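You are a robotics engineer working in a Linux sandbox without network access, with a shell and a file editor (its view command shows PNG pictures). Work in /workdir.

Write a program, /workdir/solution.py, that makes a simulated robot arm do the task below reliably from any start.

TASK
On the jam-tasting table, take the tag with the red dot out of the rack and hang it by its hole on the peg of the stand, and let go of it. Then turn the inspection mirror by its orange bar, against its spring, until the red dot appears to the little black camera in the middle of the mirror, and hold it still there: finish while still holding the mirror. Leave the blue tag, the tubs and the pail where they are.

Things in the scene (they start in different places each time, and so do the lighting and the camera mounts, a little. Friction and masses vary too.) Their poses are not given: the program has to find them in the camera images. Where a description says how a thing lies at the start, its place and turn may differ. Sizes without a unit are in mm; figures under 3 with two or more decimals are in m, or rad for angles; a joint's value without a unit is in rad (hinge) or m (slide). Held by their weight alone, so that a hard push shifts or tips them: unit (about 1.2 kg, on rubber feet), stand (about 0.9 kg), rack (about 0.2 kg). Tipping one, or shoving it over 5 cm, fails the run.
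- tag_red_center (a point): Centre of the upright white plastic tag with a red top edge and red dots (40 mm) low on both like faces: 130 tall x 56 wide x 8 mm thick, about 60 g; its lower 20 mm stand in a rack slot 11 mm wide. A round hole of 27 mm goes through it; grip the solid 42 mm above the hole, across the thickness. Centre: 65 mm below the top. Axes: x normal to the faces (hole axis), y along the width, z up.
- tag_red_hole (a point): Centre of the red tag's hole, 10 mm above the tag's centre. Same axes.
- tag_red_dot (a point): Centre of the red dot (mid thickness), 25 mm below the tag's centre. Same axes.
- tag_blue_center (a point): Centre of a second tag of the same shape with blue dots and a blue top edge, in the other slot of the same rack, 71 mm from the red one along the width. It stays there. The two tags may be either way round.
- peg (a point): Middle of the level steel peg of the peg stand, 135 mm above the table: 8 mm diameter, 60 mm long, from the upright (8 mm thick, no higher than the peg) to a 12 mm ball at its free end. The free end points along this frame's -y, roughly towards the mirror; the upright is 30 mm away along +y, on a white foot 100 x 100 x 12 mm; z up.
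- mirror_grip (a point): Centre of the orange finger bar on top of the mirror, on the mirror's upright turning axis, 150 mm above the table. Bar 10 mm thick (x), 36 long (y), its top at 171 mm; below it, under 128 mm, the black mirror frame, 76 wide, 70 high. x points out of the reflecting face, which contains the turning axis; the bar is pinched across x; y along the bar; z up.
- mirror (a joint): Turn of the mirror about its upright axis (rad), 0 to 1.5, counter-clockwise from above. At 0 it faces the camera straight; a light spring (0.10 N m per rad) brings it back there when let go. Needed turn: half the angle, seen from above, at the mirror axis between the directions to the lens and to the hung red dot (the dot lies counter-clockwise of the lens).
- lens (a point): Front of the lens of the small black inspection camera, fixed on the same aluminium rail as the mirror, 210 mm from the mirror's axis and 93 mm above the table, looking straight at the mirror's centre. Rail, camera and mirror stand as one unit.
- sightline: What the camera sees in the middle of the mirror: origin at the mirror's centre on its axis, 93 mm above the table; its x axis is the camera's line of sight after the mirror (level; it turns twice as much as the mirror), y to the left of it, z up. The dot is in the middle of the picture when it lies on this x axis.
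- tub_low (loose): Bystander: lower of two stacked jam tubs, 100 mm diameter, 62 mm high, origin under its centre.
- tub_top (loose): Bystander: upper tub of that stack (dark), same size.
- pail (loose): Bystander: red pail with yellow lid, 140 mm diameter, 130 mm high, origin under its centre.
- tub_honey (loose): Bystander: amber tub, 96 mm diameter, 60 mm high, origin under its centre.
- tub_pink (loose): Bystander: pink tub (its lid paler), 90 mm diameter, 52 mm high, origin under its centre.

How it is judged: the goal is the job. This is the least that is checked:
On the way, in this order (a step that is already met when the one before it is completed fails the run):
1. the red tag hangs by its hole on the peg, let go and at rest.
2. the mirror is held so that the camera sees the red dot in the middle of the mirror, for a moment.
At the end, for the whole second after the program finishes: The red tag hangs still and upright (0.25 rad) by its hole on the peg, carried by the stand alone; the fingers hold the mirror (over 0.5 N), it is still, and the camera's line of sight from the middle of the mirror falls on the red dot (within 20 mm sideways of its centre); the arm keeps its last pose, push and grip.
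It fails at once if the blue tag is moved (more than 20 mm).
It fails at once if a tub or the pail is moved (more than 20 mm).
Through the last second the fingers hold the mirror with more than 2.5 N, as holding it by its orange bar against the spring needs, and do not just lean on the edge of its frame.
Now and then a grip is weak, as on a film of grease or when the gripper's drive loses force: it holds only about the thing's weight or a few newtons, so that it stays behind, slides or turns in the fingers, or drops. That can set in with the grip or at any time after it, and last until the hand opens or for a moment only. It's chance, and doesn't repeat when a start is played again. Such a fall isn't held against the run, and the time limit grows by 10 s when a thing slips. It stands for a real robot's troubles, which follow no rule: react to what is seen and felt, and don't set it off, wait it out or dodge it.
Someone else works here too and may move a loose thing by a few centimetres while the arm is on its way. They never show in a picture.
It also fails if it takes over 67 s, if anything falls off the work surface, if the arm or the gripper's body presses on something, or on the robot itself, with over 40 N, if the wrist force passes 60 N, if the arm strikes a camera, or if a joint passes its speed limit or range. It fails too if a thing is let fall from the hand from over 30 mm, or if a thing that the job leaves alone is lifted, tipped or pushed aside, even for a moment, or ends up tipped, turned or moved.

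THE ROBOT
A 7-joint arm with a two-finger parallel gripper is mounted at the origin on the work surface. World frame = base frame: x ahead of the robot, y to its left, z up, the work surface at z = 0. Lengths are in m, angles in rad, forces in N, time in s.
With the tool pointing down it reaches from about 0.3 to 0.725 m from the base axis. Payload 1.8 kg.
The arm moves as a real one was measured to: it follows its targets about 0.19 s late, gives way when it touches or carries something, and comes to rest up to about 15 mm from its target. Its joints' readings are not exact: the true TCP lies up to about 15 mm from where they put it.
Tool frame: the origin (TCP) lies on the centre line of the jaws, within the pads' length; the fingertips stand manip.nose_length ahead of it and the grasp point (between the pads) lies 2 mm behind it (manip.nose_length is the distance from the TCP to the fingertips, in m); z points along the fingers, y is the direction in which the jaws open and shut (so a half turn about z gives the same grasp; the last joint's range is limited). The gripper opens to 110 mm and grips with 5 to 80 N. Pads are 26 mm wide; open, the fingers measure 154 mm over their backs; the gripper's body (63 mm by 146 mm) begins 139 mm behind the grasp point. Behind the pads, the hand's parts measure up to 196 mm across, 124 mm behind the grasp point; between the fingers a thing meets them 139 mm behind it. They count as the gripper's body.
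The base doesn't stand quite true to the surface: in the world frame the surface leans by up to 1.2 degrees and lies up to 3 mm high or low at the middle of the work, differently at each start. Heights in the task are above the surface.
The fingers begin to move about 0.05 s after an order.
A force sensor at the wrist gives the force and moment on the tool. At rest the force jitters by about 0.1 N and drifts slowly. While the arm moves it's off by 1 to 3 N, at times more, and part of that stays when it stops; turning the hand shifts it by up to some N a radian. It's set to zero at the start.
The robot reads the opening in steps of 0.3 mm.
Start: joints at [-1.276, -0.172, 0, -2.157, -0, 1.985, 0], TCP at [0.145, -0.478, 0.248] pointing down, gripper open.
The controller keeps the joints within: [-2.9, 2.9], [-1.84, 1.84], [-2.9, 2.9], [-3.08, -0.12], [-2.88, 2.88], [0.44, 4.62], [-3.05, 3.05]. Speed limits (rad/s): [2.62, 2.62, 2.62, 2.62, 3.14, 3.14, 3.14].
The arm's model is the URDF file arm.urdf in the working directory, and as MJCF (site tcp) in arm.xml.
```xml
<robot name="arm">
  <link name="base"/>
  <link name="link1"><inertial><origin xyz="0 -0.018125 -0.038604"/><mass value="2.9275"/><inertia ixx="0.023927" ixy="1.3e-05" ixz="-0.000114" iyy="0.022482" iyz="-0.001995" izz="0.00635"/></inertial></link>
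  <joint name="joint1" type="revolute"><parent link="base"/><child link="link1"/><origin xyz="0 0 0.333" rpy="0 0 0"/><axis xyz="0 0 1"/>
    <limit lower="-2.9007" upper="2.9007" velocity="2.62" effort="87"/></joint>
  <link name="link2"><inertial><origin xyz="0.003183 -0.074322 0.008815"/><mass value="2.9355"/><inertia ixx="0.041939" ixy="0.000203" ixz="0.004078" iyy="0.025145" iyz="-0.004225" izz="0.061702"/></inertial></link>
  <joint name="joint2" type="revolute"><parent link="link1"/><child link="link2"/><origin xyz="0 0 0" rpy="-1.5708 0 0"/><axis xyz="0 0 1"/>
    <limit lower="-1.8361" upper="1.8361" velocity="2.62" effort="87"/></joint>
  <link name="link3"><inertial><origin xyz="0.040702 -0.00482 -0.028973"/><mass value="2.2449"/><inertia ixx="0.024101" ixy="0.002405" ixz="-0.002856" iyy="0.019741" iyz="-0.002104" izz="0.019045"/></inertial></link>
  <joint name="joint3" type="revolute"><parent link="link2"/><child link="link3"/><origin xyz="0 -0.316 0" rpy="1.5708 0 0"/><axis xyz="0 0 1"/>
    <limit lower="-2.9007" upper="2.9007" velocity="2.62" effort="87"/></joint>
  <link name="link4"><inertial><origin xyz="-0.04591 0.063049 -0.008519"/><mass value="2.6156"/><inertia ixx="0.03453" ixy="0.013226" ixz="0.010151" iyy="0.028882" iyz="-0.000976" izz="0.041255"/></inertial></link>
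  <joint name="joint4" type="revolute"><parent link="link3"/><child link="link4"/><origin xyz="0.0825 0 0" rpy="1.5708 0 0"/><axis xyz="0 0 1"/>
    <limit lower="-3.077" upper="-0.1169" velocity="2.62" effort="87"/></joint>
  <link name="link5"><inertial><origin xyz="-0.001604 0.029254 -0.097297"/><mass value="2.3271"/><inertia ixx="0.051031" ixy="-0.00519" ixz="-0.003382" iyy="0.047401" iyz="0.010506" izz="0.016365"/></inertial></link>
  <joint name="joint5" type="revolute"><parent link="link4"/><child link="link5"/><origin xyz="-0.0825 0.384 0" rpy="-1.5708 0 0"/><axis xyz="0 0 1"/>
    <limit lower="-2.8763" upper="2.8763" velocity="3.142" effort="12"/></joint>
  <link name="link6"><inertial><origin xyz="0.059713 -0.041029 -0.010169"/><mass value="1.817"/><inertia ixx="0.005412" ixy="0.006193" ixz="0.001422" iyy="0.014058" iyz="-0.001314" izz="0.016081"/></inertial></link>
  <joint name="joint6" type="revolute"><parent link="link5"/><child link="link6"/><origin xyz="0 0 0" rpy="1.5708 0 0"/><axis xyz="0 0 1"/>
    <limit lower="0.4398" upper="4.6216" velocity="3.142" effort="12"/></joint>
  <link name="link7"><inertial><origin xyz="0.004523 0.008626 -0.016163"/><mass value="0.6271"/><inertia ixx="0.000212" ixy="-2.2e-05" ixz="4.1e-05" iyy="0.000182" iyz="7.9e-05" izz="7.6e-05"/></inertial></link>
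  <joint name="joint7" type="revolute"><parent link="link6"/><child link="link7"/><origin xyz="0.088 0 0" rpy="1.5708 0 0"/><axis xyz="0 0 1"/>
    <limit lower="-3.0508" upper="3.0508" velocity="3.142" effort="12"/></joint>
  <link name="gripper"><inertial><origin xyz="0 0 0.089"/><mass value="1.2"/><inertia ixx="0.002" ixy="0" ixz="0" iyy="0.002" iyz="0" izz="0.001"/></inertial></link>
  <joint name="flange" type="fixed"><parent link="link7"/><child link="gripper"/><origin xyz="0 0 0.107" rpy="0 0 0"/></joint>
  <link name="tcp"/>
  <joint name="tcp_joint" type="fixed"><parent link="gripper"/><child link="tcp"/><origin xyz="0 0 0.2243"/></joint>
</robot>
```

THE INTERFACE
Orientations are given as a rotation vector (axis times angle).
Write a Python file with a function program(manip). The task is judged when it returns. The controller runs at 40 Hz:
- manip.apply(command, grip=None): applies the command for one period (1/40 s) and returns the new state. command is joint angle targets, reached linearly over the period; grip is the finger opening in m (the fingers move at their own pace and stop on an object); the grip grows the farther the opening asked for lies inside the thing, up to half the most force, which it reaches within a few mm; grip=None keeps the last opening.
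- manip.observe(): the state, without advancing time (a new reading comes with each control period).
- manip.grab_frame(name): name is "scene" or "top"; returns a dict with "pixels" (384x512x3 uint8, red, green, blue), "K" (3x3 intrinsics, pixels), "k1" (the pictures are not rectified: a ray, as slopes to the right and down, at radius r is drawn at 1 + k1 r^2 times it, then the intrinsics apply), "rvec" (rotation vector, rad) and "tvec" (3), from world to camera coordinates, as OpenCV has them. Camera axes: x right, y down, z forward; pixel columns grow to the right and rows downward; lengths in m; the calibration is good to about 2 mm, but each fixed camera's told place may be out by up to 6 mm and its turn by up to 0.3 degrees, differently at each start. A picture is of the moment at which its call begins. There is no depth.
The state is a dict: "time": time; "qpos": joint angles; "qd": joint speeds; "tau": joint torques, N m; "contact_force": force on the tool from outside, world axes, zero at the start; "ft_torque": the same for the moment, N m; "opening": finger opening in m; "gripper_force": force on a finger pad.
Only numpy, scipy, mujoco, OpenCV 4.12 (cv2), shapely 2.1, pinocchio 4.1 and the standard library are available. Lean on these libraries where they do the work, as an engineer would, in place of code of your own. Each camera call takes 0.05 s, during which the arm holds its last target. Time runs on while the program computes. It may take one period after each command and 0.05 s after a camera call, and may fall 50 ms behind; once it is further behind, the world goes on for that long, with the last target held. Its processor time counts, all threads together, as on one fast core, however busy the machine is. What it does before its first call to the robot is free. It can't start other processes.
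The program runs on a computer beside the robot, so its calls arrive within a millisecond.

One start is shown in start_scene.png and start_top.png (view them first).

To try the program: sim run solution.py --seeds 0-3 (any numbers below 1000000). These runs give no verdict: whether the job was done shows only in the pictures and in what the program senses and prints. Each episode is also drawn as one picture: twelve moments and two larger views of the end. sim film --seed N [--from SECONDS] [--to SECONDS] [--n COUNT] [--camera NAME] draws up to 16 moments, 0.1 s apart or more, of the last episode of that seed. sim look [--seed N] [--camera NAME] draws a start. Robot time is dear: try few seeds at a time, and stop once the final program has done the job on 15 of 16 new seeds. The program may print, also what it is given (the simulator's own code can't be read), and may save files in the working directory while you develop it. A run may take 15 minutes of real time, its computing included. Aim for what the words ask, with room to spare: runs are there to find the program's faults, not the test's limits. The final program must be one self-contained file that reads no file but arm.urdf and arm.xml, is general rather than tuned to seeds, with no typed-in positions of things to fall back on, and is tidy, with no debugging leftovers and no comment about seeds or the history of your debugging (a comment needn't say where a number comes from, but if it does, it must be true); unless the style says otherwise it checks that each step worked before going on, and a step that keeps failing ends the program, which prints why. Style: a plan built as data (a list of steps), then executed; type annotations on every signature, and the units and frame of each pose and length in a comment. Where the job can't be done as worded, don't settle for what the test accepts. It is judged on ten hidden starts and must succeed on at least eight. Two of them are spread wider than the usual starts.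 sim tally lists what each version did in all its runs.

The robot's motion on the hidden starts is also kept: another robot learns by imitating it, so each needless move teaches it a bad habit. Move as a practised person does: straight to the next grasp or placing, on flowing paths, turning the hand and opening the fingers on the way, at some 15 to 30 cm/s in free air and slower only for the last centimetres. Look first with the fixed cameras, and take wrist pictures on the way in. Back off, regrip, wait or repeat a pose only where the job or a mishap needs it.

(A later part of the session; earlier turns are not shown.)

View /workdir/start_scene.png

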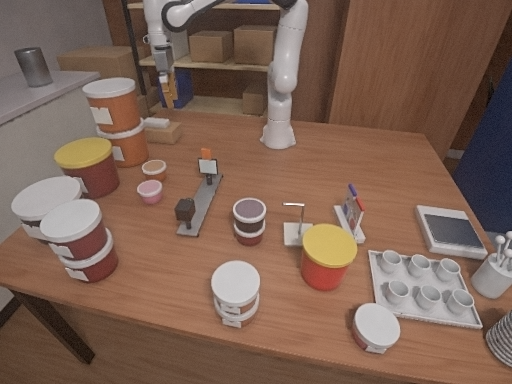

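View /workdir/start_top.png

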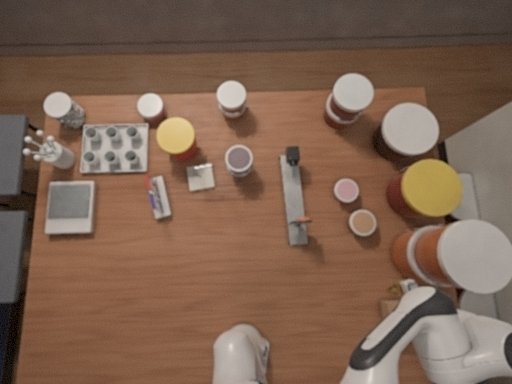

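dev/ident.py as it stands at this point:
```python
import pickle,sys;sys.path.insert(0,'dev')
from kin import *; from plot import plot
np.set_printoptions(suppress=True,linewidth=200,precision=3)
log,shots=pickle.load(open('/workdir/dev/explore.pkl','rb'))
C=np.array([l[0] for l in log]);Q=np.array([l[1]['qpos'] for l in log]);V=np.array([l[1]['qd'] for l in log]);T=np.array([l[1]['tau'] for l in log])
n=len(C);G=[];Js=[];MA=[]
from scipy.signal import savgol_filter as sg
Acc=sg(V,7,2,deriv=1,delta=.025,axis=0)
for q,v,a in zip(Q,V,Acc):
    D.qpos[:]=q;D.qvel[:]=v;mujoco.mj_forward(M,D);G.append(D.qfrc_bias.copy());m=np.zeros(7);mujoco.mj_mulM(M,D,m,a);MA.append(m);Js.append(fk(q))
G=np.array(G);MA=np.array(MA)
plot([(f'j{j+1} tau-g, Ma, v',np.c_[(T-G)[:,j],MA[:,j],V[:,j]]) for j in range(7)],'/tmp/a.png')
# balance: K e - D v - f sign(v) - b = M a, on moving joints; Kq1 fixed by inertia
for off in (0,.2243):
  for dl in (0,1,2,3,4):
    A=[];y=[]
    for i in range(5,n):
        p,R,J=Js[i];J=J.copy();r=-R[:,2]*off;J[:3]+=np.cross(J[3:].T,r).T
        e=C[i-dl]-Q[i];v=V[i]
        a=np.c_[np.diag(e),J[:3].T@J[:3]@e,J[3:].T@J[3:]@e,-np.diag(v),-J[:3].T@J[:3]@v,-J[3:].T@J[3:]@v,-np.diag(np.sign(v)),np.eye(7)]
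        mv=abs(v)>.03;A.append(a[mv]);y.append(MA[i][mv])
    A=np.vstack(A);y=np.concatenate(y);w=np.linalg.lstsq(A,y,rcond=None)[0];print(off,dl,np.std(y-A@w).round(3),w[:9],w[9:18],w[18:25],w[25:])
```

```bash
mkdir -p /workdir/dev/src; cd /workdir/dev/src
cat > a_head.py <<'E'
"""Hang the red tag on the peg, then turn the mirror until the camera sees its dot.

World: one Kalman filter holds the poses of the things, the lean of the table, the
errors of the cameras and the offsets of the joints. It is fed by comparing pictures
with drawings of simple solid models, in small slices between control periods.
Arm: overlapping smooth strokes of the hand, tracked with friction compensation.
Job: the steps of PLAN, each with its own check and its own way to recover.

Units are m, rad, s and N unless a name or comment says mm or px. A pose is a 4x4
matrix in the world (base) frame unless its comment names another frame.
"""
from __future__ import annotations

import time
from collections import deque
from dataclasses import dataclass, field
from pathlib import Path
from typing import Any, Callable, Generator, Sequence

import cv2
import mujoco
import numpy as np
from scipy.linalg import block_diag
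from scipy.spatial import ConvexHull

cv2.setNumThreads(1)

Array = np.ndarray
Work = Generator[None, None, Any]  # a computation that pauses between its slices
MM = 1e-3


# ------------------------------------------------------------------------ geometry

def pose(place: Sequence[float] = (0, 0, 0), turn: Sequence[float] = (0, 0, 0)) -> Array:
    """Pose from a place (m) and a rotation vector (rad), both in the parent's frame."""
    out = np.eye(4)
    out[:3, :3] = cv2.Rodrigues(np.array(turn, float))[0]
    out[:3, 3] = place
    return out


def inverse(frame: Array) -> Array:
    out = np.eye(4)
    out[:3, :3] = frame[:3, :3].T
    out[:3, 3] = -frame[:3, :3].T @ frame[:3, 3]
    return out


def carry(frame: Array, points: Any) -> Array:
    """Points (m) given in a frame, expressed in that frame's parent."""
    return np.asarray(points) @ frame[:3, :3].T + frame[:3, 3]


def difference(new: Array, old: Array) -> Array:
    """Shift (m) and turn (rad) from one pose to another, along their parent's axes."""
    turn = cv2.Rodrigues(new[:3, :3] @ old[:3, :3].T)[0].ravel()
    return np.concatenate([new[:3, 3] - old[:3, 3], turn])


def heading(direction: Array) -> float:
    """Angle (rad) of a direction about z, counter-clockwise from x."""
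    return float(np.arctan2(direction[1], direction[0]))


def wrap(angle: float, period: float = 2 * np.pi) -> float:
    return (angle + period / 2) % period - period / 2


class Kinematics:
    """The arm's model. Joint angles in rad, poses in the world frame."""

    def __init__(self) -> None:
        path = Path("arm.xml")
        if not path.exists():
            path = Path(__file__).with_name("arm.xml")
        self.model = mujoco.MjModel.from_xml_path(str(path))
        self.data = mujoco.MjData(self.model)

    def tcp(self, joints: Array) -> Array:
        self.data.qpos[:] = joints
        mujoco.mj_kinematics(self.model, self.data)
        out = np.eye(4)
        out[:3, :3] = self.data.site_xmat[0].reshape(3, 3)
        out[:3, 3] = self.data.site_xpos[0]
        return out

    def jacobian(self, joints: Array) -> Array:
        self.tcp(joints)
        mujoco.mj_comPos(self.model, self.data)
        out = np.zeros((6, 7))
        mujoco.mj_jacSite(self.model, self.data, out[:3], out[3:], 0)
        return out

    def inertia(self, joints: Array) -> Array:
        self.jacobian(joints)
        self.data.qvel[:] = 0
        mujoco.mj_forward(self.model, self.data)
        out = np.zeros((7, 7))
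        for row, axis in zip(out, np.eye(7)):
            mujoco.mj_mulM(self.model, self.data, row, axis)
        return out

    def solve(self, goal: Array, joints: Array, rounds: int = 3) -> Array:
        """Joints near the given ones that put the TCP at the goal; joint 3 stays put."""
        joints, free = joints.copy(), [0, 1, 3, 4, 5, 6]
        for _ in range(rounds):
            jac = self.jacobian(joints)[:, free]
            miss = difference(goal, self.tcp(joints))
            joints[free] += np.linalg.solve(jac.T @ jac + 1e-4 * np.eye(6), jac.T @ miss)
        return joints

    def bones(self, joints: Array) -> list[tuple[Array, Array, float]]:
        """Capsules (two ends and a radius, m, world frame) that cover the arm's links."""
        tcp = self.tcp(joints)
        at = self.data.xpos.copy()
        side = self.data.xmat[5].reshape(3, 3)[:, 1]
        back = -tcp[:3, 2]
        return [(at[2], at[3], 0.09), (at[3], at[4], 0.11), (at[4], at[5], 0.075),
                ((at[4] + at[5]) / 2 + 0.05 * side, at[5] + 0.08 * side, 0.065),
                (at[5] - 0.03 * side, at[7], 0.062),
                (at[7] + 0.05 * back, at[7] - 0.055 * back, 0.056),
                (carry(tcp, (0, 0, -0.255)), carry(tcp, (0.05, 0.05, -0.255)), 0.04)]
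E
cat > b_models.py <<'E'


# -------------------------------------------------------------------- solid models

@dataclass(frozen=True)
class Solid:
    """A convex piece of a body, in the body's frame (m)."""
    corners: Array
    planes: Array  # outward normal and offset of each face
    paints: Array  # for each face, which of the solid's colours it has


def solid(corners_mm: Any, round_axis: int | None = None) -> Solid:
    """Hull of the corners; the faces around a round axis share one colour."""
    corners = np.array(corners_mm, float) * MM
    planes = np.unique(ConvexHull(corners).equations.round(6) + 0.0, axis=0)
    paints = np.arange(len(planes))
    if round_axis is not None:
        paints = (np.abs(planes[:, round_axis]) > 0.99).astype(int)
    return Solid(corners, planes, paints)


def box(xs: Sequence[float], ys: Sequence[float], zs: Sequence[float]) -> Solid:
    """Box from its extents (mm)."""
    return solid([(x, y, z) for x in xs for y in ys for z in zs])


def rod(axis: int, ends: Sequence[float], centre: Sequence[float], radius: float,
        sides: int = 8) -> Solid:
    """Cylinder (mm) along an axis; the centre gives the other two coordinates."""
    step = 2 * np.pi / sides
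    radius *= np.sqrt(step / np.sin(step))
    ring = [np.add(centre, (radius * np.cos(a), radius * np.sin(a)))
            for a in step * (np.arange(sides) + 0.5)]
    return solid([np.insert(p, axis, end) for p in ring for end in ends], axis)

#MODELS
DIM = dict(cap=6., capw=4.3, rx=30., ry=80., rz=25., tagz=70., r0=-70., r1=280., rw=33., rz1=10., rz0=3.,
           c0=228., c1=275., cw=22., cz=22., lr=14., pr=8., mp=10., fb=-6., ff=-0.5, gw=34., gh=31., gf=0.,
           up=30., ball=-30., hz0=-212., hz1=-141., hx=31.5, hy=73., f0=-112., fw=38., fm=-45., fmw=26., ft=1.5, fx=13., tip=17.,
           k0=12., k1=42., kz0=-128., kz1=-105., kx=15., capz=-415., capr=33., capx=0., capy=0., capt=0., hr=44.)
def tag_solids(y=0., z=0.):
    d = DIM
    return [box((-4, 4), (y - 28, y + 28), (z - 65, z + 65 - d['cap'])),
            box((-d['capw'], d['capw']), (y - 28, y + 28), (z + 65 - d['cap'], z + 65.3)),
            rod(0, (-4.3, 4.3), (y, z - 25), 20, 12), rod(0, (-4.1, 4.1), (y, z + 10), 13.5)]
def build():
    global SOLIDS, TAG_IN_RACK
    d = DIM
    TAG_IN_RACK = pose((0, 35.5 * MM, d['tagz'] * MM))
    SOLIDS = {
        "tag": tag_solids(),
        "rack": [box((-d['rx'], d['rx']), (-d['ry'], d['ry']), (0, d['rz'])), *tag_solids(-35.5, d['tagz'])],
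        "stand": [box((-50, 50), (-50, 50), (0, 12)), rod(2, (12, 135), (0, 0), 4), rod(1, (-60, 4), (0, 135), 4),
                  rod(1, (d['ball'] - 35, d['ball'] - 25), (0, 135), 5.4)],
        "unit": [box((d['r0'], d['r1']), (-d['rw'], d['rw']), (d['rz0'], d['rz1'])),
                 box((d['c0'], d['c1']), (-d['cw'], d['cw']), (93 - d['cz'], 93 + d['cz'])),
                 rod(0, (210, d['c0']), (0, 93), d['lr']), rod(2, (d['rz1'], 80), ((d['c0'] + d['c1']) / 2, 0), d['pr']),
                 rod(2, (d['rz1'], 52), (0, 0), d['mp'])],
        "mirror": [box((d['fb'], d['ff']), (-38, 38), (58, 128)), box((d['ff'] - 1, max(d['gf'], d['ff'] + .1)), (-d['gw'], d['gw']), (93 - d['gh'], 93 + d['gh'])),
                   box((-5, 5), (-18, 18), (128, 171))],
        "hand": [box((-d['hx'], d['hx']), (-d['hy'], d['hy']), (d['hz0'], d['hz1']))],
        "wrist": [rod(2, (d['capz'], d['capz'] + 2), (d['capx'], d['capy']), d['capr'], 16)],
        "pail": [rod(2, (0, 120), (0, 0), 64, 16), rod(2, (120, 130), (0, 0), 70, 16)],
        "tubs": [rod(2, (0, 114), (0, 0), 47, 16), rod(2, (114, 124), (0, 0), 50, 16), rod(2, (114, 124.5), (0, 0), 40, 16)],
    }
    global FINGER
    FINGER = [solid([(x, y, z) for x in (-d['fx'], d['fx']) for y, z in ((0, d['f0']), (d['fw'], d['f0']), (d['fmw'], d['fm']), (d['ft'], d['tip']), (0, d['tip']))]),
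              box((-d['kx'], d['kx']), (d['k0'], d['k1']), (d['kz0'], d['kz1']))]
build()
#END


def finger_solids(opening: float) -> list[Solid]:
    """Both fingers in the tool frame, for an opening in m."""
    out = []
    for side in (0, np.pi):
        frame = pose(turn=(0, 0, side)) @ pose((0, opening / 2, 0))
        out += [Solid(carry(frame, s.corners), s.planes @ inverse(frame), s.paints)
                for s in FINGER]
    return out
E
cat > c_vision.py <<'E'


# ------------------------------------------------------------- comparing with a picture

FINE = 3  # drawing samples per pixel side
TILE = 6  # px; colours are taken as even within a tile of this side
SPREAD = {"scene": (0.55, 0.5, 1.2), "top": (1.0, 0.0, 1.0)}  # blur px, sharpening, its px
SLOPE = np.array([[1, -8, 0, 8, -1]], np.float32) / 12


@dataclass
class Picture:
    """A rectified picture and the robot's readings at its moment."""
    camera: str
    pixels: Array
    lens: Array  # intrinsics, px
    told: Array  # the world's pose in the camera frame, as told
    joints: Array  # rad, as read
    opening: float  # m

    def shrunk(self, factor: int) -> Picture:
        if factor == 1:
            return self
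        small = cv2.resize(self.pixels, None, fx=1 / factor, fy=1 / factor,
                           interpolation=cv2.INTER_AREA)
        lens = self.lens.copy()
        lens[:2, 2] += 0.5 - factor / 2
        lens[:2] /= factor
        return Picture("small", cv2.GaussianBlur(small, (0, 0), 0.7), lens, self.told,
                       self.joints, self.opening)

    def project(self, points: Array) -> Array:
        """Pixel coordinates of points (m) in the camera frame."""
        return points[..., :2] / points[..., 2:] * self.lens[0, 0] + self.lens[:2, 2]

    def blur(self, layers: Array) -> Array:
        """Spread drawn layers as the camera spreads light."""
        width, gain, reach = SPREAD.get(self.camera, (0.72, 0.0, 1.0))
        out = cv2.GaussianBlur(layers, (7, 7), width)
        if gain:
            out = (1 + gain) * out - gain * cv2.GaussianBlur(out, (7, 7), reach)
        return out.reshape(layers.shape)


@dataclass(frozen=True)
class Window:
    """A rectangle of a picture, px."""
    left: int
    top: int
    width: int
    height: int

    def rays(self, picture: Picture, fine: int) -> Array:
        """Camera-frame slopes (x/z, y/z) of staggered samples, fine by fine per pixel."""
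        row, col = np.indices((self.height * fine, self.width * fine), np.float32)
        stagger = np.tile(np.arange(fine, dtype=np.float32) + 0.5, row.size) / fine
        u = (col + stagger[:len(row), None]) / fine - 0.5 + self.left
        v = (row + 1 - stagger[None, :row.shape[1]]) / fine - 0.5 + self.top
        lens = picture.lens.astype(np.float32)
        return np.stack([u - lens[0, 2], v - lens[1, 2]]) / lens[0, 0]


def draw(picture: Picture, window: Window, bodies: list[tuple[Array, list[Solid]]]
         ) -> tuple[Array, Array, Array]:
    """Ray-cast bodies (pose in the camera frame, solids). For each sample: its colour's
    number (0 for the background), its nearness (1/m), and whether the first body has it."""
    rays = window.rays(picture, FINE)
    paint = np.zeros(rays.shape[1:], np.int32)
    near = np.zeros(paint.shape, np.float32)
    first, count = 1, []
    for frame, solids in bodies:
        to_body = inverse(frame)
        for piece in solids:
            spots = (picture.project(carry(frame, piece.corners))
                     - (window.left - 0.5, window.top - 0.5)) * FINE
            x0, y0 = np.maximum(spots.min(0) - 1, 0).astype(int)
            x1, y1 = np.minimum(spots.max(0) + 2, paint.shape[::-1]).astype(int)
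            if x0 >= x1 or y0 >= y1:
                continue
            area = np.s_[y0:y1, x0:x1]
            u, v = rays[0][area], rays[1][area]
            entry = np.full(u.shape, np.inf, np.float32)
            leave, face = near[area].copy(), np.zeros(u.shape, np.int32)
            for (a, b, c, d), own in zip((piece.planes @ to_body).tolist(), piece.paints):
                nearness = u * (-a / d) + v * (-b / d) - c / d
                if d > 0:
                    face[nearness < entry] = first + own
                    np.minimum(entry, nearness, out=entry)
                else:
                    np.maximum(leave, nearness, out=leave)
            hit = entry > leave
            np.copyto(paint[area], face, where=hit)
            np.copyto(near[area], entry, where=hit)
            first += piece.paints.max() + 1
        count.append(first)
    return paint, near, (paint > 0) & (paint < count[0])


def tiles(layers: Array) -> Array:
    """Regroup rows x columns x layers as tiles x pixels x layers."""
    rows, cols = layers.shape[0] // TILE, layers.shape[1] // TILE
    return layers.reshape(rows, TILE, cols, TILE, -1).swapaxes(1, 2).reshape(
        rows * cols, TILE * TILE, -1)


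@dataclass
class Match:
    """What a picture says about one body's shift (m) and turn (rad), camera axes."""
    weight: Array  # 6x6 information
    pull: Array  # information times the best correction
    explained: float  # share of the contrast along its edges that the drawing explains


def compare(picture: Picture, bodies: list[tuple[Array, list[Solid]]],
            hidden: Array) -> Match | None:
    """Linearise the misfit between a picture and the drawing of the first body.

    Face colours are unknowns, solved tile by tile, so the light doesn't matter; tiles
    that the drawing explains badly (clutter, shadows, glints) get little weight.
    """
    frame, solids = bodies[0]
    spots = picture.project(carry(frame, np.vstack([s.corners for s in solids])))
    low = np.maximum(spots.min(0) - 4, 0).astype(int)
    high = np.minimum(spots.max(0) + 4 + TILE, hidden.shape[::-1]).astype(int)
    width, height = (high - low) // TILE * TILE
    if min(width, height) < TILE:
        return None
    window = Window(int(low[0]), int(low[1]), int(width), int(height))
    area = np.s_[low[1]:low[1] + height, low[0]:low[0] + width]
    paint, near, mine = draw(picture, window, bodies)

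    used = np.cumsum(np.bincount(paint.ravel())[1:] > 0)
    if not mine.any():
        return None
    paint, colours = np.concatenate([[0], used])[paint], used[-1] + 1
    pixel = np.arange(height).repeat(FINE)[:, None] * width + np.arange(width).repeat(FINE)
    cover = np.bincount((pixel * colours + paint).ravel(), minlength=height * width * colours)
    cover = picture.blur(cover.reshape(height, width, colours).astype(np.float32) / FINE ** 2)

    halo = np.ones((4 * FINE + 1,) * 2, np.uint8)
    my_near, other_near = (cv2.dilate(near * part, halo)[1::FINE, 1::FINE]
                           for part in (mine, ~mine))
    seen = ~hidden[area]
    owned = tiles((my_near > other_near) & seen)
    keep = (owned[..., 0] * (1 - tiles(cover).max(2))).sum(1) > 0.6
    if keep.sum() < 2:
        return None
    seen, owned = tiles(seen)[keep], owned[keep]
    basis = tiles(cover)[keep] * seen
    light = tiles(picture.pixels[area])[keep].astype(np.float32) * seen

    across = basis.swapaxes(1, 2)
    gram, moment = across @ basis, across @ light
    mean = light.sum(1, keepdims=True) / seen.sum(1, keepdims=True)
    overall = np.linalg.solve(gram.sum(0) + 0.1 * np.eye(colours), moment.sum(0) + 0.1 * mean.mean(0))
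    loose = np.diag(np.r_[0.02, np.full(colours - 1, 0.4)])
    solver = np.linalg.inv(gram + loose).astype(np.float32)
    local = (solver @ (moment + loose @ overall)).astype(np.float32)
    misfit = light - basis @ local

    rays = window.rays(picture, 1)
    u, v = tiles(rays[0])[keep], tiles(rays[1])[keep]
    nearness = np.maximum(tiles(my_near)[keep], 0.1)
    along_u, along_v = (tiles(cv2.filter2D(cover, -1, k))[keep] @ local * owned
                        for k in (SLOPE, SLOPE.T))
    shift = np.stack([-along_u, -along_v, along_u * u + along_v * v], -1)
    shift *= (nearness * np.float32(picture.lens[0, 0]))[..., None]
    lever = np.stack([u, v, np.ones_like(u)], -1) / nearness[..., None] - frame[:3, 3]
    jac = np.concatenate([shift, np.cross(lever.astype(np.float32), shift)], -1)
    flat = jac.reshape(len(jac), TILE * TILE, 18)
    free = (flat - basis @ (solver @ (across @ flat))).reshape(jac.shape)

    scatter = misfit.swapaxes(1, 2) @ misfit / seen.sum(1, keepdims=True)
    shading = SHADE ** 2 * mean.swapaxes(1, 2) @ mean
    trust = np.linalg.inv(scatter + shading + FLOOR * np.eye(3)).astype(np.float32) / 6
    weighted = (trust[:, None] @ jac).reshape(-1, 6).T.astype(float)
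    weight = weighted @ free.reshape(-1, 6)
    contrast = (((light - mean) * seen) ** 2).sum((1, 2)) + 2000
    explained = 1 - np.mean(((misfit ** 2).sum((1, 2)) + 1000) / contrast)
    #DEBUG
    if DEBUG is not None:
        model = np.zeros((len(keep), TILE * TILE, 3)); model[keep] = basis @ local
        DEBUG.append(dict(area=area, model=model.reshape(height // TILE, width // TILE, TILE, TILE, 3).swapaxes(1, 2).reshape(height, width, 3), img=picture.pixels[area], paint=paint,
                          cost=np.log(np.linalg.det(scatter + shading + FLOOR * np.eye(3))), keep=keep))
    #END
    return Match((weight + weight.T) / 2, weighted @ misfit.ravel(), float(explained))
#DEBUG
DEBUG = None
SHADE, FLOOR = 0.03, 6.0
#END


# ------------------------------------------------------------------- coarse searching

CELL = 0.005  # m, spacing of the search grid on the table
Probe = tuple[str, float, Array, float]  # cue, height (m), x-y points (m, body frame), weight


def patch(xs: Sequence[float], ys: Sequence[float]) -> Array:
    """Grid of points (m) from their coordinates (mm)."""
    return np.array([(x, y) for x in xs for y in ys]) * MM


def circle(radius: float, count: int = 12) -> Array:
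    """Points (m) on a circle of a radius in mm."""
    angles = np.arange(count) * 2 * np.pi / count
    return np.c_[np.cos(angles), np.sin(angles)] * radius * MM


def outline(xs: Sequence[float], ys: Sequence[float], count: int = 3) -> Array:
    """Points (m) along the sides of a rectangle with extents in mm."""
    inner = [np.linspace(*span, 2 * count + 1)[1::2] for span in (xs, ys)]
    return np.vstack([patch(xs, inner[1]), patch(inner[0], ys)])


PROBES: dict[str, list[Probe]] = {
    "rack": [("red", 0.134, patch([0], [15, 29, 43, 57]), 1.0),
             ("blue", 0.134, patch([0], [-15, -29, -43, -57]), 1.5),
             ("grey", 0.025, outline((-22, 22), (-72, 72)), 1.0),
             ("grey", 0.012, outline((-48, 48), (-98, 98)), -0.6)],
    "stand": [("grey", 0.012, np.vstack([patch([-40, 0, 40], [-40, 0, 40]), circle(25, 4)]), 1.0),
              ("grey", 0.008, outline((-64, 64), (-64, 64)), -1.0),
              ("thin", 0.135, patch([0], [-15, -30, -45, -58]), 0.4)],
    "unit": [("grey", 0.01, patch([-58, 40, 100, 160, 268], [-22, 22]), 1.0),
             ("grey", 0.01, outline((-85, 295), (-48, 48)), -1.0),
             ("dark", 0.11, patch([238, 265], [-12, 12]), 0.6),
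             ("red", 0.16, patch([0], [-10, 10]), 0.4)],
    "pail": [("yellow", 0.13, circle(60), 1.0), ("yellow", 0.13, circle(82), -1.0)],
    "tubs": [("mauve", 0.124, circle(28), 1.0), ("grey", 0.124, circle(45), 0.5),
             ("mauve", 0.124, circle(62), -0.5)],
}


def cue(pixels: Array, name: str, wood: Array) -> Array:
    """How much (0 to 1) each pixel shows a cue, given the colour of the table."""
    light = pixels.astype(np.float32)
    red, green, blue = cv2.split(light)
    total = red + green + blue + 20
    warmth = (wood[0] - wood[2]) / (wood.sum() + 20)
    if name == "grey":
        value = 1.7 - 2.2 * np.abs(red - blue) / total / warmth
    elif name == "red":
        value = ((red - green) / total - (wood[0] - wood[1]) / (wood.sum() + 20) - 0.02) / 0.08
    elif name == "blue":
        value = (blue - green) / total / 0.06 - 0.2
    elif name == "yellow":
        value = (2 * green - red - blue) / total / 0.08 - 0.4
    elif name == "mauve":
        value = np.minimum((blue - green) / total / 0.015 + 0.6, 3 - (red - green) / total / 0.03)
    elif name == "dark":
        value = (0.85 - total / wood.sum()) / 0.2
    else:
        value = cv2.absdiff(pixels, cv2.medianBlur(pixels, 5)).max(2).astype(np.float32) / 25
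    return np.clip(value, 0, 1).astype(np.float32)
E
cat > d_world.py <<'E'


# ------------------------------------------------------------------------- the world

# Prior standard deviations of the filter's unknowns.
PRIOR = {
    "scene": [0.0035] * 3 + [0.0025] * 3,  # error of the told camera pose: m, rad
    "top": [0.0035] * 3 + [0.0025] * 3,
    "table": [0.002, 0.012, 0.012],  # height (m) at the middle of the work, leans (rad)
    "joints": [0.007] * 7,  # true minus read angle, rad
    "rack": [0.01, 0.01, 0.1],  # x, y (m) and heading (rad) on the table
    "stand": [0.01, 0.01, 0.1],
    "unit": [0.01, 0.01, 0.1],
    "pail": [0.01, 0.01, 1e-4],
    "tubs": [0.01, 0.01, 1e-4],
    "mirror": [1e-4],  # turn, rad; while it's held, the turn less the hand's
    "tag": [0.001, 0.001, 0.0003, 0.003, 0.003, 0.01],  # m, rad, from its seat, own axes
}
_ENDS = np.cumsum([len(v) for v in PRIOR.values()])
AT = {name: slice(end - len(PRIOR[name]), end) for name, end in zip(PRIOR, _ENDS)}
WORK_MIDDLE = np.array([0.5, 0.0, 0.0])  # m, world frame: the middle of the arm's reach
VIEW_NOISE = np.diag([0.0004] * 3 + [0.003] * 3) ** 2  # m, rad: model error of one view


class World:
    """Estimate of everything that the cameras can tell."""

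    def __init__(self, kinematics: Kinematics) -> None:
        self.kinematics = kinematics
        self.mean = np.zeros(_ENDS[-1])
        self.cov = np.diag(np.concatenate(list(PRIOR.values())) ** 2)
        self.known = {"hand", "wrist"}
        self.tag_parent, self.tag_seat = "rack", TAG_IN_RACK  # seat: in the parent's frame
        self.mirror_held = False
        self.wood: dict[str, Array] = {}

    def pose(self, body: str, joints: Array | None = None, mean: Array | None = None) -> Array:
        """World pose of a body; the hand and what it holds need the read joints (rad)."""
        mean = self.mean if mean is None else mean
        if body in ("hand", "wrist"):
            return self.kinematics.tcp(joints + mean[AT["joints"]])
        own = mean[AT[body]]
        if body == "table":
            lean = pose(WORK_MIDDLE + (0, 0, own[0]), (own[1], own[2], 0))
            lean[:3, 3] -= lean[:3, :3] @ WORK_MIDDLE
            return lean
        if body == "tag":
            return self.pose(self.tag_parent, joints, mean) @ self.tag_seat @ pose(own[:3], own[3:])
        if body == "mirror":
            unit, turn = self.pose("unit", joints, mean), own[0]
            if self.mirror_held:
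                jaws = unit[:3, :3].T @ self.pose("hand", joints, mean)[:3, 1]
                turn += wrap(heading(jaws) - 0.7, np.pi) + 0.7
            return unit @ pose(turn=(0, 0, turn))
        return self.pose("table", joints, mean) @ pose((own[0], own[1], 0), (0, 0, own[2]))

    def camera(self, picture: Picture, name: str, mean: Array | None = None) -> Array:
        """The world's pose in the frame of the named camera."""
        own = (self.mean if mean is None else mean)[AT[name]]
        return pose(own[:3], own[3:]) @ picture.told

    def depends(self, body: str) -> list[str]:
        """The groups of unknowns that a body's pose depends on."""
        if body in ("hand", "wrist"):
            return ["joints"]
        if body == "tag":
            return ["tag"] + self.depends(self.tag_parent)
        if body == "mirror":
            return ["mirror", "unit", "table"] + ["joints"] * self.mirror_held
        return sorted({body, "table"})

    def slopes(self, locate: Callable[[Array], Array], groups: list[str]) -> Array:
        """Derivative of a pose (shift, turn) with respect to the unknowns."""
        out, base, step = np.zeros((6, len(self.mean))), locate(self.mean), 1e-4
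        for group in groups:
            for index in range(AT[group].start, AT[group].stop):
                nudged = self.mean.copy()
                nudged[index] += step
                out[:, index] = difference(locate(nudged), base) / step
        return out

    def reset(self, group: str, value: Any, spread: Sequence[float]) -> None:
        """Forget a group of unknowns and start it again from a guess."""
        own = AT[group]
        self.mean[own] = value
        self.cov[own, :] = self.cov[:, own] = 0
        self.loosen(group, spread)

    def loosen(self, group: str, spread: Sequence[float]) -> None:
        self.cov[AT[group], AT[group]] += np.diag(np.square(spread))

    def solids(self, body: str, opening: float) -> list[Solid]:
        return SOLIDS[body] + (finger_solids(opening) if body == "hand" else [])

    def arm_shadow(self, picture: Picture, name: str) -> Array:
        """Mask of the pixels that the arm's links may cover."""
        mask = np.zeros(picture.pixels.shape[:2], np.uint8)
        camera = self.camera(picture, name)
        for start, end, radius in self.kinematics.bones(picture.joints + self.mean[AT["joints"]]):
            centres = carry(camera, np.linspace(start, end, 6))
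            for spot, centre in zip(picture.project(centres), centres):
                size = radius * picture.lens[0, 0] * np.linalg.norm(centre) / centre[2] ** 2
                cv2.circle(mask, spot.round().astype(int).tolist(), int(size + 1), 1, -1)
        return mask > 0

    def fit(self, views: list[tuple[Picture, str]], shrinks: Sequence[int] = (2, 2, 1, 1, 1),
            ) -> Work:
        """Iterated Kalman update from (picture, body) pairs, coarse to fine. Returns how
        well the drawing explains each pair (0 to 1)."""
        def in_camera(picture: Picture, body: str, mean: Array) -> Array:
            return self.camera(picture, picture.camera, mean) @ self.pose(body, picture.joints, mean)

        slopes = []
        for picture, body in views:
            slopes.append(self.slopes(lambda m: in_camera(picture, body, m),
                                      self.depends(body) + [picture.camera]))
            yield
        mean, prior = self.mean.copy(), np.linalg.inv(self.cov)
        for shrink in shrinks:
            weight, pull, scores = prior.copy(), prior @ (self.mean - mean), []
            for (picture, body), slope in zip(views, slopes):
                small = picture.shrunk(shrink)
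                hidden = self.arm_shadow(small, picture.camera)
                names = [body] + sorted(self.known - {body})
                if body == "wrist":
                    names, hidden = [body], np.zeros_like(hidden)
                match = compare(small, [(in_camera(picture, n, mean), self.solids(n, picture.opening))
                                        for n in names], hidden)
                scores.append(match.explained if match else 0.0)
                if match:
                    soften = np.linalg.inv(np.eye(6) + match.weight @ VIEW_NOISE)
                    weight += slope.T @ soften @ match.weight @ slope
                    pull += slope.T @ soften @ match.pull
                yield
            mean += np.linalg.solve(weight, pull)
        self.mean, self.cov = mean, np.linalg.inv(weight)
        return scores

    def search(self, pictures: list[Picture], probes: list[Probe], centre: Array,
               reach: Sequence[float], headings: Array) -> Work:
        """Best x, y (m) and heading (rad) on the table for a set of probes, within a
        reach (m, along x and y) of a centre. Returns them and their score."""
        pad = int(max(np.hypot(*p[2].T).max() for p in probes) / CELL) + 2
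        half = (np.array(reach) / CELL).astype(int)
        xs, ys = (centre[i] + CELL * np.arange(-half[i] - pad, half[i] + pad + 1) for i in (0, 1))
        grid = np.stack([*np.meshgrid(xs, ys, indexing="ij"), np.zeros((len(xs), len(ys)))], -1)
        maps = [np.zeros(grid.shape[:2], np.float32) for _ in probes]
        counts = [np.zeros_like(m) for m in maps]
        for picture in pictures:
            table = self.camera(picture, picture.camera) @ self.pose("table")
            seen = (~self.arm_shadow(picture, picture.camera)).astype(np.float32)
            ground = carry(table, grid).astype(np.float32)
            cues = {}
            for (name, height, _, _), total, count in zip(probes, maps, counts):
                if name not in cues:
                    cues[name] = cue(picture.pixels, name, self.wood[picture.camera]) * seen
                spots = picture.project(ground + table[:3, 2] * height).astype(np.float32)
                total += cv2.remap(cues[name], spots, None, cv2.INTER_LINEAR)
                count += cv2.remap(seen, spots, None, cv2.INTER_LINEAR)
                yield
        maps = [cv2.GaussianBlur(m / np.maximum(c, 1), (0, 0), 0.8) * (p[3] / len(p[2]))
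                for m, c, p in zip(maps, counts, probes)]
        best, rows, cols = (np.zeros(3), -np.inf), *(2 * half + 1)
        for angle in headings:
            turn = pose(turn=(0, 0, angle))[:2, :2]
            score = np.zeros((rows, cols), np.float32)
            for layer, probe in zip(maps, probes):
                for i, j in (np.round(probe[2] @ turn.T / CELL).astype(int) + pad).tolist():
                    score += layer[i:i + rows, j:j + cols]
            i, j = np.unravel_index(score.argmax(), score.shape)
            if score[i, j] > best[1]:
                best = np.array([xs[i + pad], ys[j + pad], angle]), float(score[i, j])
            yield
        return best

    def survey(self, pictures: list[Picture]) -> Work:
        """Find every thing anywhere within the arm's reach. Returns their scores."""
        spots = patch(np.linspace(250, 750, 20), np.linspace(-400, 400, 30))
        for picture in pictures:
            u, v = picture.project(carry(picture.told, np.c_[spots, 0 * spots[:, 0]])).astype(int).T
            self.wood[picture.camera] = np.median(picture.pixels[v, u], axis=0)
        scores = {}
        for body in ("unit", "rack", "stand", "pail", "tubs"):
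            headings = np.arange(-np.pi, np.pi, 0.1 if body == "unit" else 0.15)
            if body == "stand":
                headings = np.arange(-1.2, 1.21, 0.1)
            if body in ("pail", "tubs"):
                headings = np.zeros(1)
            place, scores[body] = yield from self.search(
                pictures, PROBES[body], WORK_MIDDLE + (0.05, 0, 0), (0.33, 0.5), headings)
            self.reset(body, place, PRIOR[body])
        self.known |= {"unit", "mirror", "rack", "tag", "stand", "pail", "tubs"}
        return scores


class Cameras:
    """Takes pictures and rectifies them."""

    def __init__(self, manip: Any) -> None:
        self.manip = manip
        self.maps: dict[str, tuple[Array, Array]] = {}

    def take(self, name: str) -> Picture:
        state = self.manip.observe()
        shot = self.manip.grab_frame(name)
        lens = np.array(shot["K"], float)
        if name not in self.maps:
            self.maps[name] = cv2.initUndistortRectifyMap(
                lens, np.array([shot["k1"], 0, 0, 0]), None, lens,
                shot["pixels"].shape[1::-1], cv2.CV_32FC1)
        pixels = cv2.remap(np.asarray(shot["pixels"]), *self.maps[name], cv2.INTER_CUBIC)
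        return Picture(name, pixels, lens, pose(shot["tvec"], shot["rvec"]),
                       np.array(state["qpos"]), float(state["opening"]))
E
cd /workdir; cat > dev/lib.py <<'E'
import glob,sys,types,pickle,json,os
S=types.ModuleType('S');sys.modules['S']=S;S.__file__='/workdir/solution.py'
for f in sorted(glob.glob('/workdir/dev/src/*.py')): exec(compile(('from __future__ import annotations;' if 'a_head' not in f else '')+open(f).read(),f,'exec'),S.__dict__)
import numpy as np,cv2,time
np.set_printoptions(suppress=True,linewidth=220,precision=3)
if os.path.exists('/workdir/dev/dim.json') and hasattr(S,'DIM'): S.DIM.update(json.load(open('/workdir/dev/dim.json')));S.build()
Q0=np.array([-1.276,-0.1726,0,-2.1584,0,1.9851,0])
class Fake:
    def observe(s): return s.s
    def grab_frame(s,n): return s.f
def pic(name,f,st=None):
    m=Fake();m.s=st or dict(qpos=Q0,opening=.1106);m.f=f
    return S.Cameras(m).take(name)
def run(g):
    try:
        while 1: next(g)
    except StopIteration as e: return e.value
def load(s):
    d=pickle.load(open(f'/workdir/dev/cap/s{s}.pkl','rb'));return [pic(n,d[n][0]) for n in ('scene','top')]
KIN=S.Kinematics()
def show(dbg,size=300):
    h,w=dbg['img'].shape[:2];k=size/max(h,w)
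    im=cv2.resize(np.ascontiguousarray(dbg['img'][:,:,::-1]),None,fx=k,fy=k,interpolation=cv2.INTER_CUBIC)
    p=cv2.resize(dbg['paint'].astype(np.float32),im.shape[1::-1],interpolation=cv2.INTER_NEAREST)
    e=(p!=np.roll(p,1,0))|(p!=np.roll(p,1,1));im[e]=im[e]*.5+np.array([0,127,0])
    out=np.zeros((size+2,size+2,3),np.uint8);out[:im.shape[0],:im.shape[1]]=im;return out
def grid(T,n,fn):
    while len(T)%n:T.append(T[0]*0)
    cv2.imwrite(fn,np.vstack([np.hstack(T[i:i+n]) for i in range(0,len(T),n)]))
E
cat > dev/t1.py <<'E'
from lib import *
T=[];W=[]
for s in range(12):
    P=load(s);w=S.World(KIN);t=time.process_time();sc=run(w.survey(P));t1=time.process_time();m0=w.mean.copy()
    S.DEBUG=[];views=[(p,b) for b in('rack','tag','stand','unit','mirror') for p in P]
    ex=run(w.fit(views,(2,2,1,1,1,1)));t2=time.process_time()
    print(s,np.array(list(sc.values())),np.array(ex).round(2),round(t1-t,2),round(t2-t1,2))
    print('   ',*[w.mean[S.AT[k]] for k in('table','rack','stand','unit')],(w.mean-m0)[22:31]*1e3)
    if s<4:T+=[show(d) for d in np.array(S.DEBUG[-10:])[[0,1,4,5,6,7]]]
    W.append((w.mean,w.cov))
grid(T,6,'/tmp/a.png');pickle.dump(W,open('/tmp/W.pkl','wb'))
E
OMP_NUM_THREADS=1 python dev/t1.py
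```

View /tmp/a.png

```text
0 [1.465 2.243 0.947 0.604 1.198] [0.65 0.68 0.65 0.76 0.67 0.73 0.61 0.7  0.66 0.78] 0.11 0.21
    [0.006 0.005 0.007] [ 0.42   0.433 -1.483] [0.5   0.233 0.084] [ 0.482 -0.307 -0.195] [  5.319  -6.755   8.142   4.929  -2.39  283.689   7.293   8.281 -53.812]
1 [1.452 1.736 0.915 0.404 1.001] [0.72 0.7  0.73 0.76 0.64 0.7  0.72 0.7  0.74 0.81] 0.11 0.21
    [ 0.002 -0.002  0.013] [0.432 0.371 1.927] [ 0.598  0.204 -0.042] [ 0.438 -0.268  0.18 ] [   2.092   -3.7    118.875    3.09    -0.758 -241.868   -2.212    1.965   21.812]
2 [1.478 2.697 1.141 0.686 1.241] [0.8  0.69 0.84 0.76 0.67 0.76 0.77 0.62 0.67 0.72] 0.1 0.22
    [0.005 0.008 0.004] [ 0.496  0.268 -2.241] [ 0.656  0.155 -0.221] [ 0.413 -0.194 -0.168] [  1.177  -1.881   1.058   0.741   0.443 -21.029  -1.557   6.324 -25.955]
3 [1.41  2.259 1.131 0.688 1.176] [0.69 0.7  0.71 0.74 0.69 0.77 0.65 0.65 0.64 0.84] 0.1 0.24
    [ 0.003 -0.008 -0.015] [0.616 0.268 1.47 ] [ 0.58   0.055 -0.171] [ 0.385 -0.184  0.038] [  1.132  -2.392 -38.441  -0.165  -0.426  29.23    5.34    6.089 -20.356]
4 [1.437 2.127 0.97  0.621 1.126] [0.76 0.82 0.71 0.8  0.74 0.72 0.79 0.67 0.78 0.8 ] 0.1 0.24
    [ 0.005 -0.006  0.016] [0.603 0.217 1.689] [ 0.51   0.071 -0.166] [ 0.559 -0.13  -0.168] [ -2.162  -2.935  30.327   4.964   0.56   34.169   4.141   5.434 -26.556]
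5 [1.447 2.675 1.047 0.727 1.215] [0.72 0.65 0.83 0.69 0.65 0.73 0.72 0.68 0.66 0.7 ] 0.11 0.25
    [0.004 0.011 0.009] [ 0.47   0.292 -2.24 ] [ 0.592  0.008 -0.231] [ 0.447 -0.138 -0.086] [  4.713  -2.658   1.988   1.877  -2.179 -31.326   1.93    7.11  -44.816]
6 [1.53  2.708 1.168 0.45  0.93 ] [0.7  0.76 0.75 0.73 0.71 0.64 0.78 0.62 0.76 0.66] 0.11 0.25
    [ 0.003 -0.007  0.013] [ 0.466  0.364 -1.221] [ 0.693  0.042 -0.091] [ 0.396 -0.175 -0.051] [  0.707  -0.605 -29.677  -1.63    2.12  108.968   5.688   4.708  -9.199]
7 [1.39  2.697 1.124 0.623 1.298] [0.75 0.76 0.56 0.77 0.79 0.64 0.73 0.68 0.76 0.8 ] 0.11 0.24
    [ 0.006  0.009 -0.004] [0.442 0.33  1.531] [0.624 0.163 0.168] [ 0.416 -0.2   -0.106] [ 7.308 -5.437 22.145  4.121 -2.391 68.044  6.116 -0.266 35.451]
8 [1.044 2.574 0.956 0.709 1.043] [0.81 0.73 0.71 0.74 0.73 0.71 0.29 0.32 0.23 0.34] 0.11 0.25
    [ 0.002 -0.003  0.004] [0.468 0.268 1.289] [ 0.578  0.122 -0.068] [ 0.696 -0.425 -2.775] [  2.81   -1.96  -69.79    3.422   1.966 -68.429  -4.101  -0.348 -33.677]
9 [1.502 2.763 1.12  0.642 1.042] [0.76 0.64 0.79 0.68 0.77 0.77 0.67 0.68 0.71 0.78] 0.12 0.25
    [ 0.004 -0.013  0.018] [ 0.489  0.266 -2.243] [0.438 0.071 0.211] [ 0.433 -0.25   0.11 ] [ -5.867   0.662  -1.743   3.459   0.77   10.751   2.753   9.656 -48.75 ]
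10 [1.531 2.288 1.18  0.512 1.108] [0.71 0.64 0.63 0.71 0.81 0.75 0.67 0.7  0.67 0.79] 0.11 0.23
    [0.003 0.002 0.014] [0.524 0.328 1.501] [0.443 0.029 0.167] [ 0.517 -0.224 -0.144] [  3.767  -1.712  -7.258   2.655   3.897 -32.515  -2.683   0.768  -2.302]
11 [1.231 1.916 1.14  0.567 0.984] [0.68 0.68 0.77 0.72 0.72 0.8  0.73 0.7  0.71 0.78] 0.11 0.25
    [ 0.003 -0.007  0.001] [0.438 0.247 1.963] [ 0.448  0.098 -0.187] [ 0.459 -0.163 -0.187] [ -2.436  -2.959   4.945   2.549  -1.609  12.969  -0.712   6.726 -45.056]
```

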